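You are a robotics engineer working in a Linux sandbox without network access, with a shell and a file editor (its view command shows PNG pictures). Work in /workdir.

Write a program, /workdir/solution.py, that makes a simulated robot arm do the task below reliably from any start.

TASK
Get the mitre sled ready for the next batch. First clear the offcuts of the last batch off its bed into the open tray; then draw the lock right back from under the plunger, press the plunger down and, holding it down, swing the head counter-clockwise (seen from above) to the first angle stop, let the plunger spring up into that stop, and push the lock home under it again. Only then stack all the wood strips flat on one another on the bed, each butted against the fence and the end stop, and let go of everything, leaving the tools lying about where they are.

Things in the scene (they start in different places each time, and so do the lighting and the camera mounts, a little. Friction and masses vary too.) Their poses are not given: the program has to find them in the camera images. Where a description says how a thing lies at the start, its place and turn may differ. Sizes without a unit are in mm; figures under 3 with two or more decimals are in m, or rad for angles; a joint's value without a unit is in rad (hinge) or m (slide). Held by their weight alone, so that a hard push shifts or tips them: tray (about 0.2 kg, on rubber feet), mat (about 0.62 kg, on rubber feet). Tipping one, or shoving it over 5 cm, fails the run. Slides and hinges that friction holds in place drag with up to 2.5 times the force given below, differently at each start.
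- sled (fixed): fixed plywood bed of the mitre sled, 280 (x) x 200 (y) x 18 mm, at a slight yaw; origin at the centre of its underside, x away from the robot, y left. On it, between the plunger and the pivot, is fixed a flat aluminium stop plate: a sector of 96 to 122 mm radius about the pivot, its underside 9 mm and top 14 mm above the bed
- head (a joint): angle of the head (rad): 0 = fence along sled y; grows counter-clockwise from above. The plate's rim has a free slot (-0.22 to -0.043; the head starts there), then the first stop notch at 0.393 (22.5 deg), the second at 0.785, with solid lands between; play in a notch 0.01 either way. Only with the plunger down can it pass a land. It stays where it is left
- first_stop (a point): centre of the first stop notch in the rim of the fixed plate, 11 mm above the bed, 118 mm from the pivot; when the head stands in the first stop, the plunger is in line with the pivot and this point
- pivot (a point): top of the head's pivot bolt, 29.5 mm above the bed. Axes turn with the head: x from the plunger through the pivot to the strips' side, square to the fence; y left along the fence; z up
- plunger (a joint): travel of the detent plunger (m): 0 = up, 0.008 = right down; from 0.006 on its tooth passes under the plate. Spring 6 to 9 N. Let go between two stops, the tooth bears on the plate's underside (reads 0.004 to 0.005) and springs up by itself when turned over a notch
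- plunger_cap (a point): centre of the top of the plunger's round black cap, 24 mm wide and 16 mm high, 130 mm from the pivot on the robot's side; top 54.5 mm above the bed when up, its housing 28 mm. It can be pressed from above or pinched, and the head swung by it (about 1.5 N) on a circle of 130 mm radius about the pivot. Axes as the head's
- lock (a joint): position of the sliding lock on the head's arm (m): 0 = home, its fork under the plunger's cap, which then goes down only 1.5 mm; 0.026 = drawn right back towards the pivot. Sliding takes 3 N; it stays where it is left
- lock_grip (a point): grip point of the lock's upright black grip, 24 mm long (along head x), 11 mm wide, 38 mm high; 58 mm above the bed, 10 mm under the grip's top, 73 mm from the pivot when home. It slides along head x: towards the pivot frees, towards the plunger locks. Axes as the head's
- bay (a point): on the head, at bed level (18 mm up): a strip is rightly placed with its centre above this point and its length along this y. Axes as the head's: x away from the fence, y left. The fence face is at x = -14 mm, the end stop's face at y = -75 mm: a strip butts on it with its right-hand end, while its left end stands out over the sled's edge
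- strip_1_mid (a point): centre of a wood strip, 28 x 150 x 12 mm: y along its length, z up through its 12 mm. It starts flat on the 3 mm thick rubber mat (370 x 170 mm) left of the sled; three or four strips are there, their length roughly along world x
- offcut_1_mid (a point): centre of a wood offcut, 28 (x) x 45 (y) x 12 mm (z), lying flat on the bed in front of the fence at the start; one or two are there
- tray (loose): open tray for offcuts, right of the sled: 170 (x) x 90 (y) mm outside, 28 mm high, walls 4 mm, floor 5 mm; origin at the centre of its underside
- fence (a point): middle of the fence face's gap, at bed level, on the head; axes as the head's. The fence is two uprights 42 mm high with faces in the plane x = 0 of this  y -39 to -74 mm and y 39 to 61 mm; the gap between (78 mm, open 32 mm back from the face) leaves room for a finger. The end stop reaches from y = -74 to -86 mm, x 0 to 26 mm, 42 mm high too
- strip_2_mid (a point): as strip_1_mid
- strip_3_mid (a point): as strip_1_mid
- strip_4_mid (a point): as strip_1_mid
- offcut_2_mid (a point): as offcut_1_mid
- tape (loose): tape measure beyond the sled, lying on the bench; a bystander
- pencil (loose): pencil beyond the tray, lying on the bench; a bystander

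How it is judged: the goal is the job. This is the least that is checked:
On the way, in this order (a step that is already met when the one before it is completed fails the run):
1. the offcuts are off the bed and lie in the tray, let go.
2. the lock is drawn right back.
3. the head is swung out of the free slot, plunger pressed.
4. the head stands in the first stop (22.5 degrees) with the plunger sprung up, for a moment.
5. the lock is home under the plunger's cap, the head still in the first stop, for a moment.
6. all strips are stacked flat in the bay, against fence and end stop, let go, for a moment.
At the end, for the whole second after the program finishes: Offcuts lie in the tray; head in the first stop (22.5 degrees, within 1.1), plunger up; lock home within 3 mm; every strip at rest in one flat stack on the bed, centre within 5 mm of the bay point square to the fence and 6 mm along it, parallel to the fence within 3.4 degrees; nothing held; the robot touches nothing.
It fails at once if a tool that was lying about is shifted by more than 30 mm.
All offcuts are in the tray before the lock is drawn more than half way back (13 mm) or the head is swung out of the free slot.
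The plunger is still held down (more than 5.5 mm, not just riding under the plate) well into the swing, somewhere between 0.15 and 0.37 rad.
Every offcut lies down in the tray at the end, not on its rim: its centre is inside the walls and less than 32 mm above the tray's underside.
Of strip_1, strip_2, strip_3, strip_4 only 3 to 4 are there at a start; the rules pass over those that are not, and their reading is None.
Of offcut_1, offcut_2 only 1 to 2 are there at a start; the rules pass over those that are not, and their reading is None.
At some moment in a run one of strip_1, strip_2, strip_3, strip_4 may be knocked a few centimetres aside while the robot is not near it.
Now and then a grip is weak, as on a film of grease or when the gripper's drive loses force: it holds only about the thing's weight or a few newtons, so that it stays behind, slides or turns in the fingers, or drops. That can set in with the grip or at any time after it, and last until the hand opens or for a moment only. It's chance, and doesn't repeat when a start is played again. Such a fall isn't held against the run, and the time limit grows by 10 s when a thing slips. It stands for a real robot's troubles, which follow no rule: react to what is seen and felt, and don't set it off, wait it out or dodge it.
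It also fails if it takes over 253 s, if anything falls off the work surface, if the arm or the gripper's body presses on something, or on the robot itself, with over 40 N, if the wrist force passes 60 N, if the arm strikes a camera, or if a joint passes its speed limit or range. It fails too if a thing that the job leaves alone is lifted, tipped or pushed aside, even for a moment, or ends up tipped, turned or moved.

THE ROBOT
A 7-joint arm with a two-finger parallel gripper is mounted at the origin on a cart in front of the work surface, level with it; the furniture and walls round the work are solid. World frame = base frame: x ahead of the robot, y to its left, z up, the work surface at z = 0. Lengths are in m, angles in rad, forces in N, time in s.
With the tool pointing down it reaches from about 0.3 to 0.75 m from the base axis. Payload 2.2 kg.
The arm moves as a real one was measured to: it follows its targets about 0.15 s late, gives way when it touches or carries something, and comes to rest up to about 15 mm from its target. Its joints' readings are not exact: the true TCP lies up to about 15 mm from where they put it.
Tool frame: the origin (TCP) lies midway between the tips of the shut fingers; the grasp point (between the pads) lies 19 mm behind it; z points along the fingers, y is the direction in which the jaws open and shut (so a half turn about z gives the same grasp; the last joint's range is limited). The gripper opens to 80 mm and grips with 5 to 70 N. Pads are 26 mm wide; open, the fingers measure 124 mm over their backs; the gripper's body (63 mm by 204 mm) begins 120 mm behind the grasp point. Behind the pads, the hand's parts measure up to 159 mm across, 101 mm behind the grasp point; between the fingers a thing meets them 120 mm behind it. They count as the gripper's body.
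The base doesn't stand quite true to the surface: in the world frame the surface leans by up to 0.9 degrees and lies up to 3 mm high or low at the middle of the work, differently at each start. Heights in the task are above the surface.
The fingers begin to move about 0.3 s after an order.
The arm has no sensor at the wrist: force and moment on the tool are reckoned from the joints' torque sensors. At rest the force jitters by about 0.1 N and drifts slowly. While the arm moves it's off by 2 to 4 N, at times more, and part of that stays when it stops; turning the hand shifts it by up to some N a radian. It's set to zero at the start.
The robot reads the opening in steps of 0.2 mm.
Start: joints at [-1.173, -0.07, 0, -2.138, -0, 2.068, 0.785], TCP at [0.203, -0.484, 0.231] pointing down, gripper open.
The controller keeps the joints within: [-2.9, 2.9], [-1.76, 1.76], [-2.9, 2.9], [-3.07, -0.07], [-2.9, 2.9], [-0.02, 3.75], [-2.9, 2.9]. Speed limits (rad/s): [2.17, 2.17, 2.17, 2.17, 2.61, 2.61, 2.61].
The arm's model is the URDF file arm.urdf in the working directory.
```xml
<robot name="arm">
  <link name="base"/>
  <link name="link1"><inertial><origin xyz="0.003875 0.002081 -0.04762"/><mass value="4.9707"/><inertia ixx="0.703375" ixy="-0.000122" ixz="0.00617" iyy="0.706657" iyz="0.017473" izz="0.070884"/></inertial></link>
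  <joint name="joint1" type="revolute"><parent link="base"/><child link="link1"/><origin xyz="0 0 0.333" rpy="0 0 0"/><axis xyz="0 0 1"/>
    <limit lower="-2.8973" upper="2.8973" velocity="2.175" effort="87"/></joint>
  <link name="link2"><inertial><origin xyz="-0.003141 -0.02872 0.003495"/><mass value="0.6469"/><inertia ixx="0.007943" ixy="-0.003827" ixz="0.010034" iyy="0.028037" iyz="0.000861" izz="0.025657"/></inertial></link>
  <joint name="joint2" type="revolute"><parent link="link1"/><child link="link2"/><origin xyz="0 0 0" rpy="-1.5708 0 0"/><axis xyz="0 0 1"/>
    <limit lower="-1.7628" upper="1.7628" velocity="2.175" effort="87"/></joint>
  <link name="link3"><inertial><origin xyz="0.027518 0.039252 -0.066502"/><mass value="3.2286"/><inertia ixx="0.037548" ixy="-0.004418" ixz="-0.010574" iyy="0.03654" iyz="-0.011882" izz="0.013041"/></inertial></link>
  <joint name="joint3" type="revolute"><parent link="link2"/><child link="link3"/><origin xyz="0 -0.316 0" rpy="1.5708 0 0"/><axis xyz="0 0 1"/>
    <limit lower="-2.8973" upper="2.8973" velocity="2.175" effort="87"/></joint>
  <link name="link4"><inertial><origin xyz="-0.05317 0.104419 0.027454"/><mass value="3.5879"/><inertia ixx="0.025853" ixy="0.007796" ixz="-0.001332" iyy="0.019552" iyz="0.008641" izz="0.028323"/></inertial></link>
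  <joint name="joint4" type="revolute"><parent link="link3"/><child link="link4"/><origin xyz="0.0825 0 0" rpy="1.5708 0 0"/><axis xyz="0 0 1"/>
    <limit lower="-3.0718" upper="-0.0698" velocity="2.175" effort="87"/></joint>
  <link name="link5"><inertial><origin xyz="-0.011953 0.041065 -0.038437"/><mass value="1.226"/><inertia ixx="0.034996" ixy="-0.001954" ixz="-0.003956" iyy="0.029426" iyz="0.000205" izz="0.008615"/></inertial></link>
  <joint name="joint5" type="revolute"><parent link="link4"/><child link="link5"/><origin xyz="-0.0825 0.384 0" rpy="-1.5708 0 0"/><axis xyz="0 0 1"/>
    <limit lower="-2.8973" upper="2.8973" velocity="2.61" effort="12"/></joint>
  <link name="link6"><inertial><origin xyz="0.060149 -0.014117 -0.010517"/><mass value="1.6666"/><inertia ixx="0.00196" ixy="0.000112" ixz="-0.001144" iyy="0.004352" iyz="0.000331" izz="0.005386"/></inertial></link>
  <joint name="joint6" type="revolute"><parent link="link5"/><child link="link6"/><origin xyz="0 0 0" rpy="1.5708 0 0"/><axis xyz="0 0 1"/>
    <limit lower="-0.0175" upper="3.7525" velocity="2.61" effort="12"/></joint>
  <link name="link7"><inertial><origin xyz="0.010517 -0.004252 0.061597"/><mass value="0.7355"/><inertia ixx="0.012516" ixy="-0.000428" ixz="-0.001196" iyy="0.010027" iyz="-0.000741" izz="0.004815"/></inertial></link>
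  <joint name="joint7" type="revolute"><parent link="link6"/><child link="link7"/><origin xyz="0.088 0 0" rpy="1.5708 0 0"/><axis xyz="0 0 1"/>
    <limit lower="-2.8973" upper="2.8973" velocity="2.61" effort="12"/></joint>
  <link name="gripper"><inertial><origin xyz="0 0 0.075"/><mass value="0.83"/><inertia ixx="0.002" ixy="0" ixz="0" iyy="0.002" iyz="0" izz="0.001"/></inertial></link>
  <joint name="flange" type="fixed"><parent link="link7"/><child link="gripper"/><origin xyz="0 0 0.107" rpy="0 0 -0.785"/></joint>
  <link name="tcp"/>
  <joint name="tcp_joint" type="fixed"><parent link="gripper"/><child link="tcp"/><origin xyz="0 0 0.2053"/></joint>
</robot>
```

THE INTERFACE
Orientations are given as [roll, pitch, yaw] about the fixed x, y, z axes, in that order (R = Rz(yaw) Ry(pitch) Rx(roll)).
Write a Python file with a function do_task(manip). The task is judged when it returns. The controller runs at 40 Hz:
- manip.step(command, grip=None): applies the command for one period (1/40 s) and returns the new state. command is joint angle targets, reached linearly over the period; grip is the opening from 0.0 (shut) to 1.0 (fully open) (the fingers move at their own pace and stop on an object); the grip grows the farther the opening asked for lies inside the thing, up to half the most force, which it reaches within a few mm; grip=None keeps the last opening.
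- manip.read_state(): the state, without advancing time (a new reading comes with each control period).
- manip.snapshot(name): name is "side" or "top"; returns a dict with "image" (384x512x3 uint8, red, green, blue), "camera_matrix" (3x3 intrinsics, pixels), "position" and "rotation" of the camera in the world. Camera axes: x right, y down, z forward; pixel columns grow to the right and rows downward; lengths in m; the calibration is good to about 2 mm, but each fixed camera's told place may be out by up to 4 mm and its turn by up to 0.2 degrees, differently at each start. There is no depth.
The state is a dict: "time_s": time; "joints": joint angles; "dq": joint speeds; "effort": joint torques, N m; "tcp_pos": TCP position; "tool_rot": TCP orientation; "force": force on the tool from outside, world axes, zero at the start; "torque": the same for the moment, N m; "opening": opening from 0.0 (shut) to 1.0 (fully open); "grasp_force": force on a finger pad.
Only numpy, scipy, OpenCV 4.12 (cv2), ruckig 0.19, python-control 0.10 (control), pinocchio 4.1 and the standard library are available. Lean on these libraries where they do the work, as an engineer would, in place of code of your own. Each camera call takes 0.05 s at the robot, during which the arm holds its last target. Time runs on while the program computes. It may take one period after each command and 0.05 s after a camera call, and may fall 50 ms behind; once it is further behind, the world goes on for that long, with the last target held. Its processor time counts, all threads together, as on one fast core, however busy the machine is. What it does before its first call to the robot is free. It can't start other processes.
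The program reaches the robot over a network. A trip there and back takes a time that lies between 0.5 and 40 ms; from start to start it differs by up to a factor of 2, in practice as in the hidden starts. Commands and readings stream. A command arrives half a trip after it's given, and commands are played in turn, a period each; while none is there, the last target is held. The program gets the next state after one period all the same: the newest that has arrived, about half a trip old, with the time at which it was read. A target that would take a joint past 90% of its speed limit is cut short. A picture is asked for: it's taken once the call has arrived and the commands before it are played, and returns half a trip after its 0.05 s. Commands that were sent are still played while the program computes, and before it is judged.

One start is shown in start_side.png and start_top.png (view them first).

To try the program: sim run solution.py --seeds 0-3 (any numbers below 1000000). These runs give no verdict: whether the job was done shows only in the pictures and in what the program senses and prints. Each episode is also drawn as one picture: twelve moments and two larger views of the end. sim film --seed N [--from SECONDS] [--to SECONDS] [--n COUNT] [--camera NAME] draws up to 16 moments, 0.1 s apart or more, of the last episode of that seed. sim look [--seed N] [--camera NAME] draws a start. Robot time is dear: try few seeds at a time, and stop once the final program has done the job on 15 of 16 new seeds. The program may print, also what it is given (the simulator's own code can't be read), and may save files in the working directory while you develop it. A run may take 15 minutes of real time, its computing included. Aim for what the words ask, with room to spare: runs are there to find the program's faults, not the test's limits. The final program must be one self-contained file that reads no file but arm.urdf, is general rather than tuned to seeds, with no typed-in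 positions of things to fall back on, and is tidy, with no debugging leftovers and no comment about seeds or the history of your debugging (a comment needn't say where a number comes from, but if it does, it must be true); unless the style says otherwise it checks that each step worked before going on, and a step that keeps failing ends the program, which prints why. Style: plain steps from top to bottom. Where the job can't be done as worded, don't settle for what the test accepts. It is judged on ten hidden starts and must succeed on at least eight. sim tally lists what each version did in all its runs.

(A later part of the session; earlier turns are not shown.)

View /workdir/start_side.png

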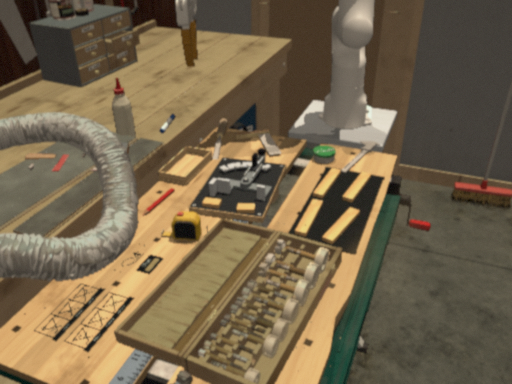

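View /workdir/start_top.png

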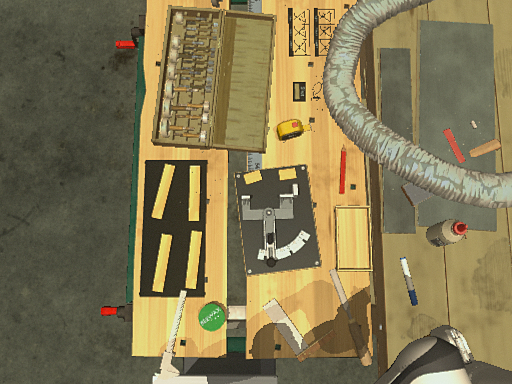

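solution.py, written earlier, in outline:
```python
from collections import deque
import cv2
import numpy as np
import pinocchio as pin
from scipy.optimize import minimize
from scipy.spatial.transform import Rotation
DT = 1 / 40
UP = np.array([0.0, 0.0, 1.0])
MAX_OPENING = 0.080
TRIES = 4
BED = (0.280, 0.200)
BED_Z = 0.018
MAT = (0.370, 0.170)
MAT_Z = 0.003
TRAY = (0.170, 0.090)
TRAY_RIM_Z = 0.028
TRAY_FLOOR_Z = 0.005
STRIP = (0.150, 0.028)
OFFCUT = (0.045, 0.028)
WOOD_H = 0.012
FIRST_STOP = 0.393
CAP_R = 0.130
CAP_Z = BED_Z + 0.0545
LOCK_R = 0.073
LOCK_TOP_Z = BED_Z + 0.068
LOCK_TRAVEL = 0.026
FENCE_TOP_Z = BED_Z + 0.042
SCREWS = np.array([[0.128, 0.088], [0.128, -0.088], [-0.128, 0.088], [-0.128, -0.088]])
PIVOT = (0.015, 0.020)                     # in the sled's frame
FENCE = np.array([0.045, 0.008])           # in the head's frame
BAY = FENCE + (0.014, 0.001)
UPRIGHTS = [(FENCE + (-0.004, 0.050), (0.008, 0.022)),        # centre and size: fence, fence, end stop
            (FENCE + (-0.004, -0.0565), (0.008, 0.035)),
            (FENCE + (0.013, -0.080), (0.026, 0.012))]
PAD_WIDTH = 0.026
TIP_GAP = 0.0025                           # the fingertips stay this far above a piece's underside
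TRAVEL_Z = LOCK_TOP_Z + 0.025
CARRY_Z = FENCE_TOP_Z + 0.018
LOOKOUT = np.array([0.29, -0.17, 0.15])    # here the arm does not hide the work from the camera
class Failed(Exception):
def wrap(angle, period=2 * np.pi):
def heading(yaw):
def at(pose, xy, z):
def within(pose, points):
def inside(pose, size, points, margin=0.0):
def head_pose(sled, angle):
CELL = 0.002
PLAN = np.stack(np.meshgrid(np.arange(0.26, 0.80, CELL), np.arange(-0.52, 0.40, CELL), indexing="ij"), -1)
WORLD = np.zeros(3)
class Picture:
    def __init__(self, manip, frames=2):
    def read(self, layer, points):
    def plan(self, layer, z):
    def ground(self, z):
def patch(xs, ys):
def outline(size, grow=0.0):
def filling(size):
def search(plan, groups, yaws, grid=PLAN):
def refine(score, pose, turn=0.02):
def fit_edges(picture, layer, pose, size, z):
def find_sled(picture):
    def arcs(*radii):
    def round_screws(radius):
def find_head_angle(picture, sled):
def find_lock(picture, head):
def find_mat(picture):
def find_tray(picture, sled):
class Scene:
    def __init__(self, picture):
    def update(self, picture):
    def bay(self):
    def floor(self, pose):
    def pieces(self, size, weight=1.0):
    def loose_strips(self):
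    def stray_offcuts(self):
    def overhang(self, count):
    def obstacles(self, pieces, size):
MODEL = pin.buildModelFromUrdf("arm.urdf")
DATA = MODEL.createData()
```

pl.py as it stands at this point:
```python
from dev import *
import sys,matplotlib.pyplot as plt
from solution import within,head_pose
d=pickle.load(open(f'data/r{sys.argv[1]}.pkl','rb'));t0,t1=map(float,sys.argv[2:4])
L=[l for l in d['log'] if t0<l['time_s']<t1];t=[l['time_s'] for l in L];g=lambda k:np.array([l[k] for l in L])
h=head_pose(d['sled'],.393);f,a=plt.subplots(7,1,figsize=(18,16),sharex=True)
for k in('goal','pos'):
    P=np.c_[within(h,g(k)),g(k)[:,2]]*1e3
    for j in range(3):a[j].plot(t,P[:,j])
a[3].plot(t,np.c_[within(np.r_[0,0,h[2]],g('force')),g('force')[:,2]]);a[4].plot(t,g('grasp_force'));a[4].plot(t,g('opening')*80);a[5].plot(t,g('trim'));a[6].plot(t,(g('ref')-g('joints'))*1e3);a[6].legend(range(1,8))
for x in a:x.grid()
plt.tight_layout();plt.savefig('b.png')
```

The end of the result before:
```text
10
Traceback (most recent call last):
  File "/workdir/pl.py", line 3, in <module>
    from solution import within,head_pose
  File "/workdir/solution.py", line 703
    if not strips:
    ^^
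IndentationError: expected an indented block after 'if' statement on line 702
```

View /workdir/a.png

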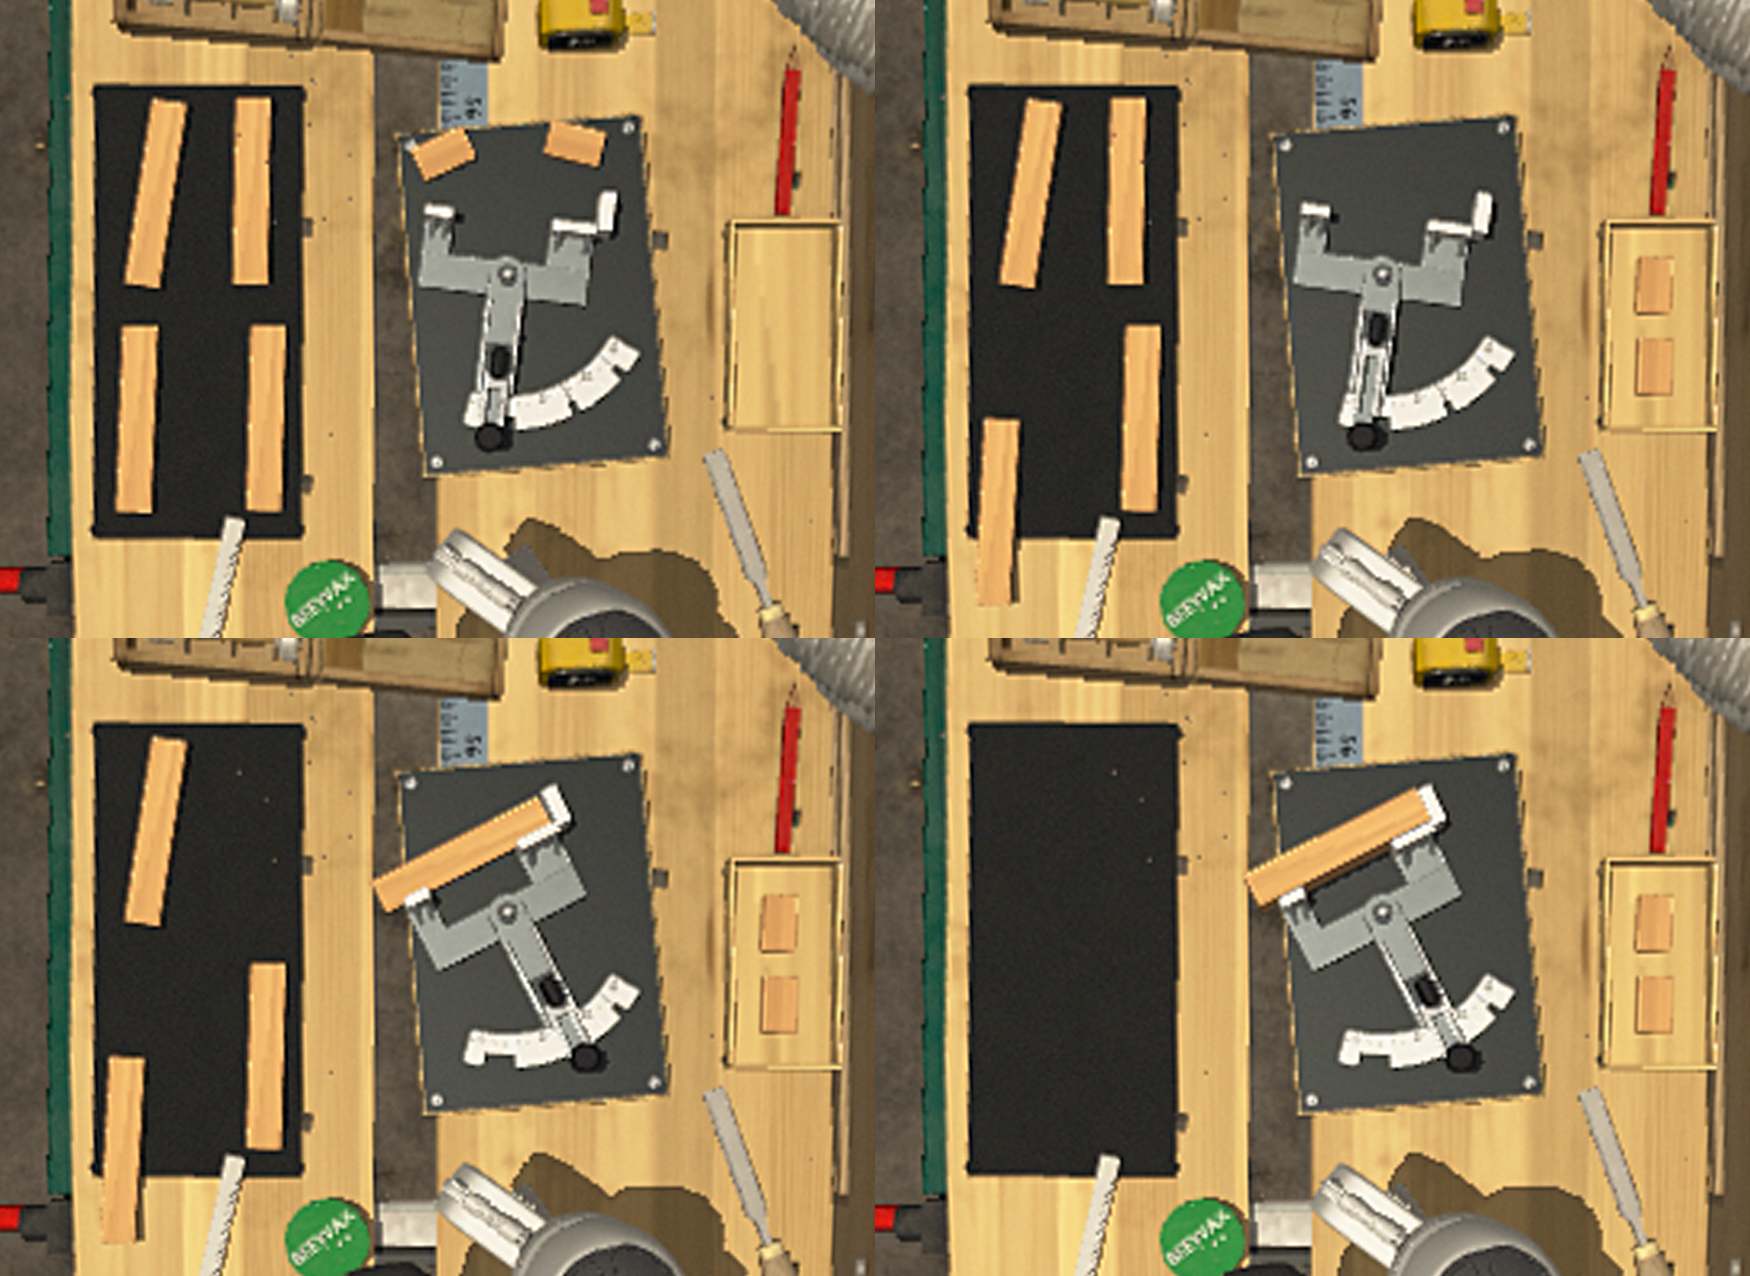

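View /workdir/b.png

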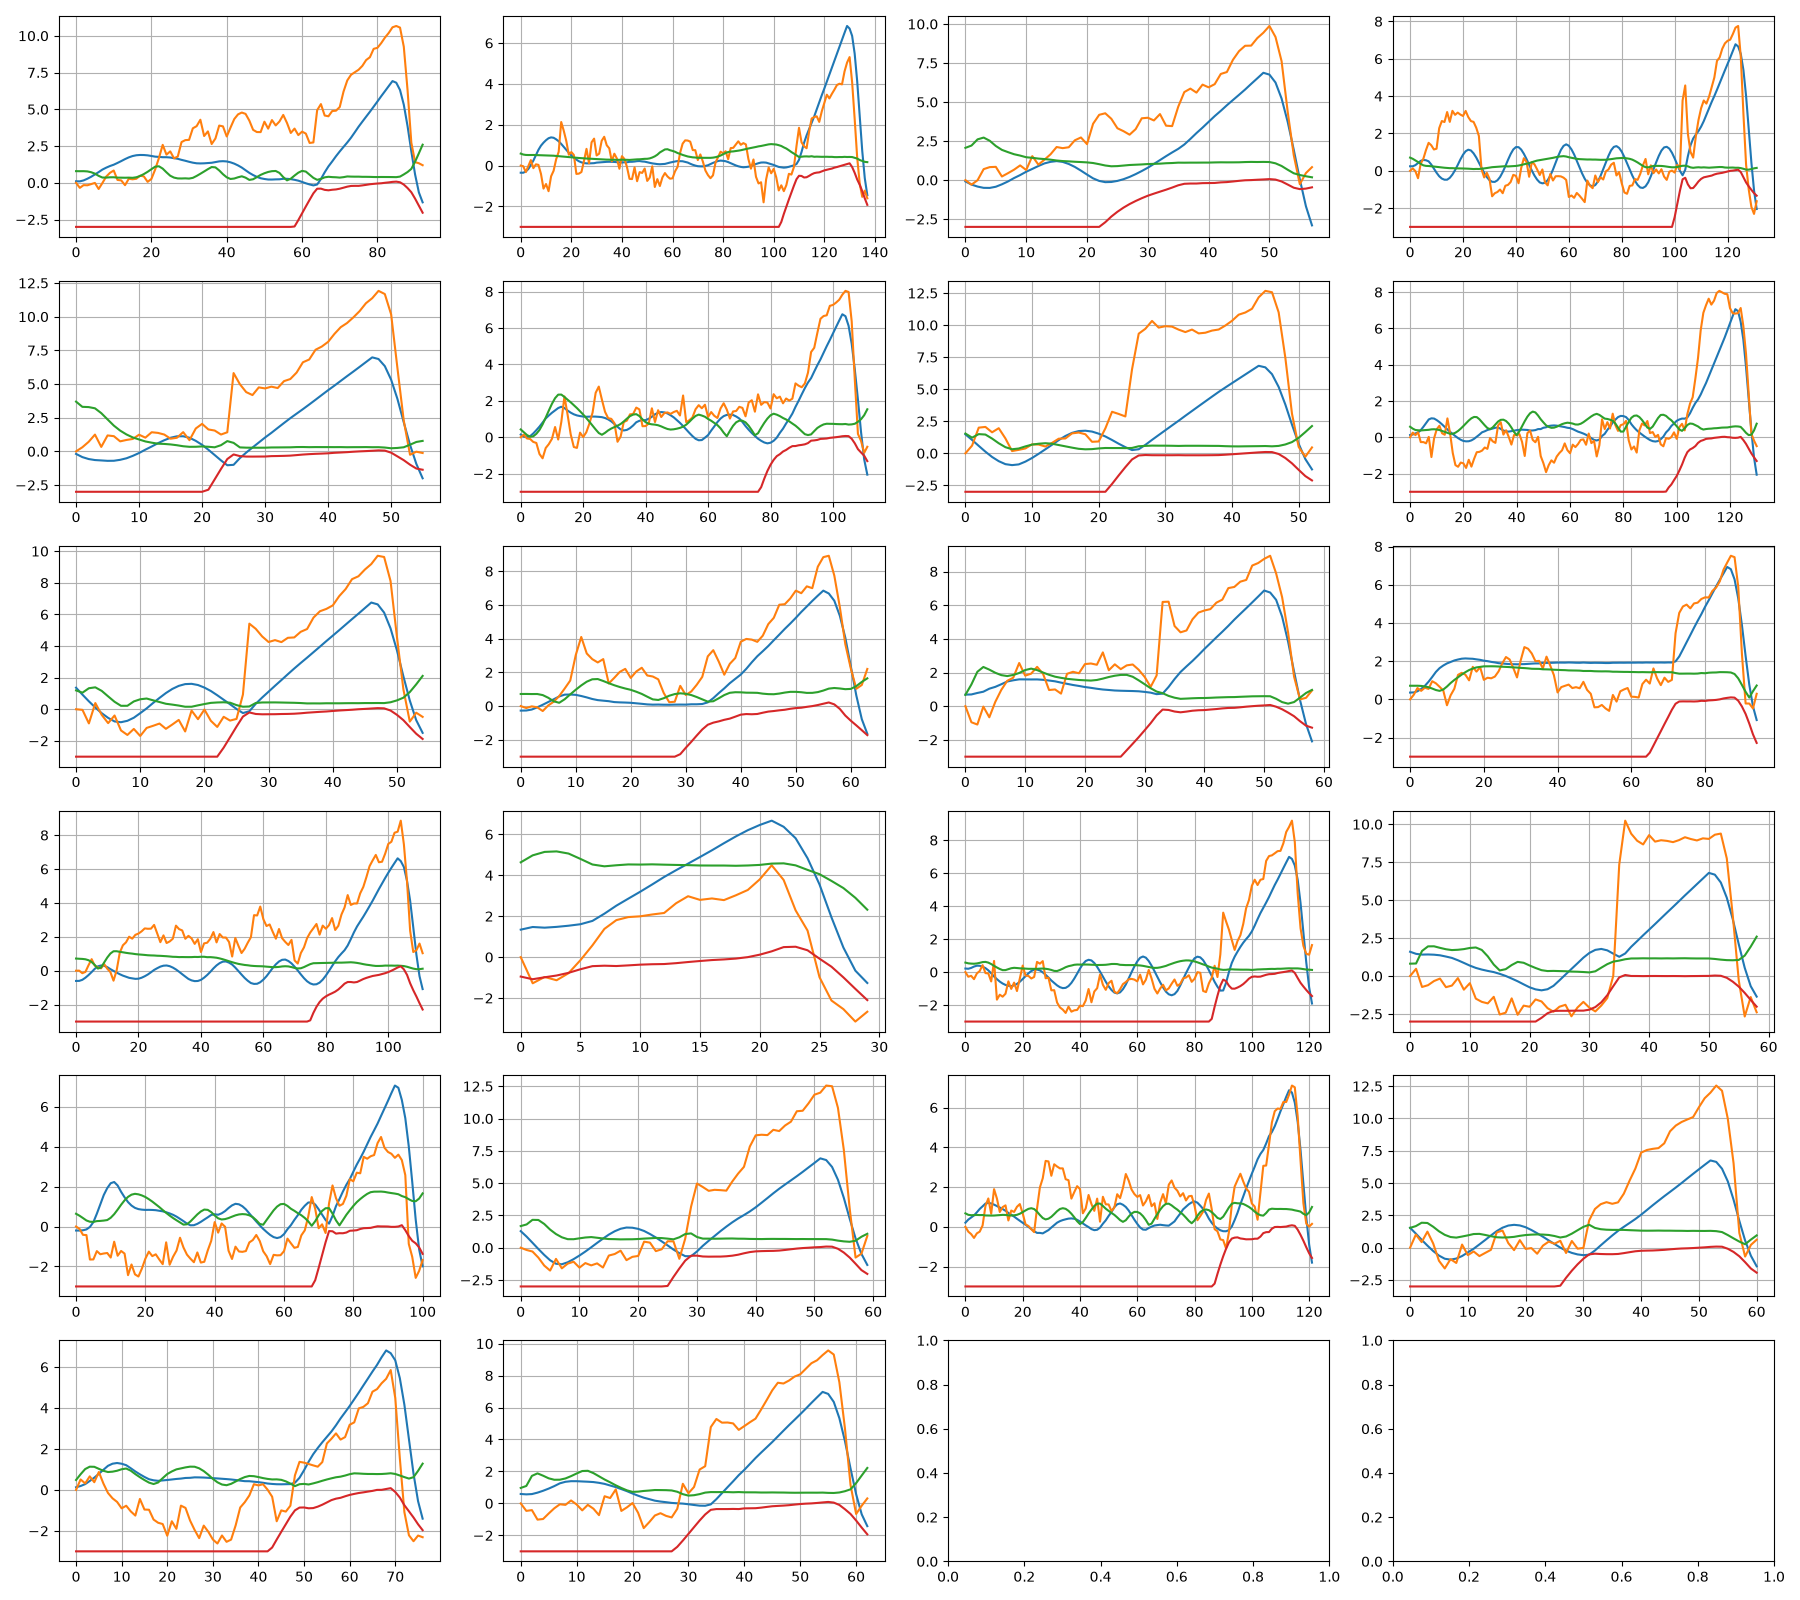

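```bash
cd /workdir; sed -i 's/from solution/from debug/' pl.py; python3 pl.py 387196 53.5 79.2; cp b.png c.png; python3 pl.py 387196 98.5 103
```

View /workdir/c.png

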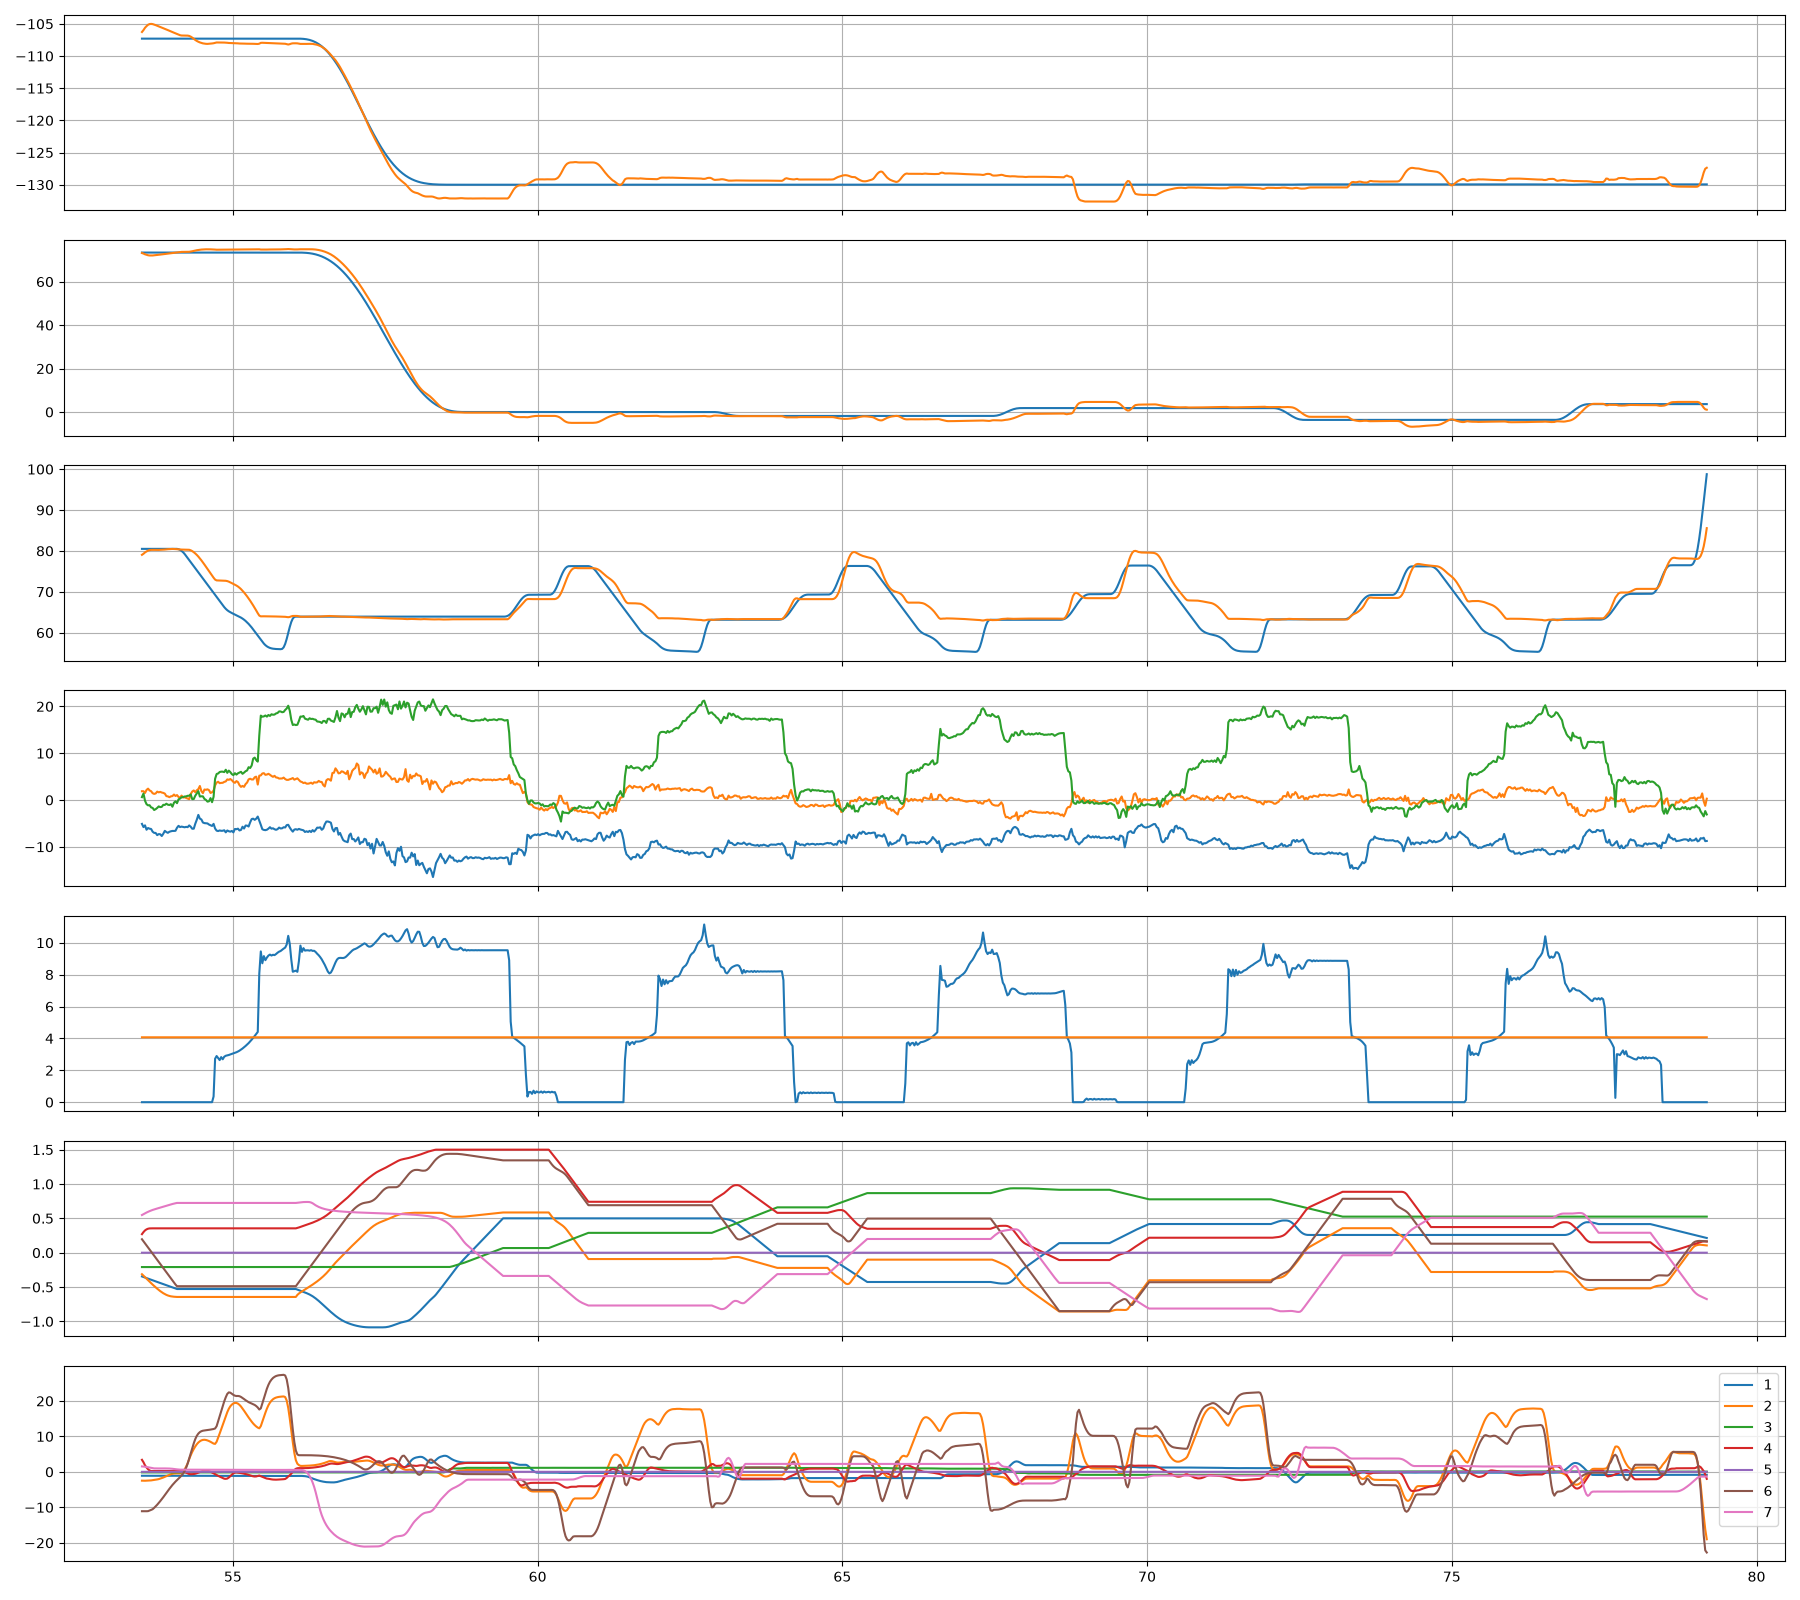

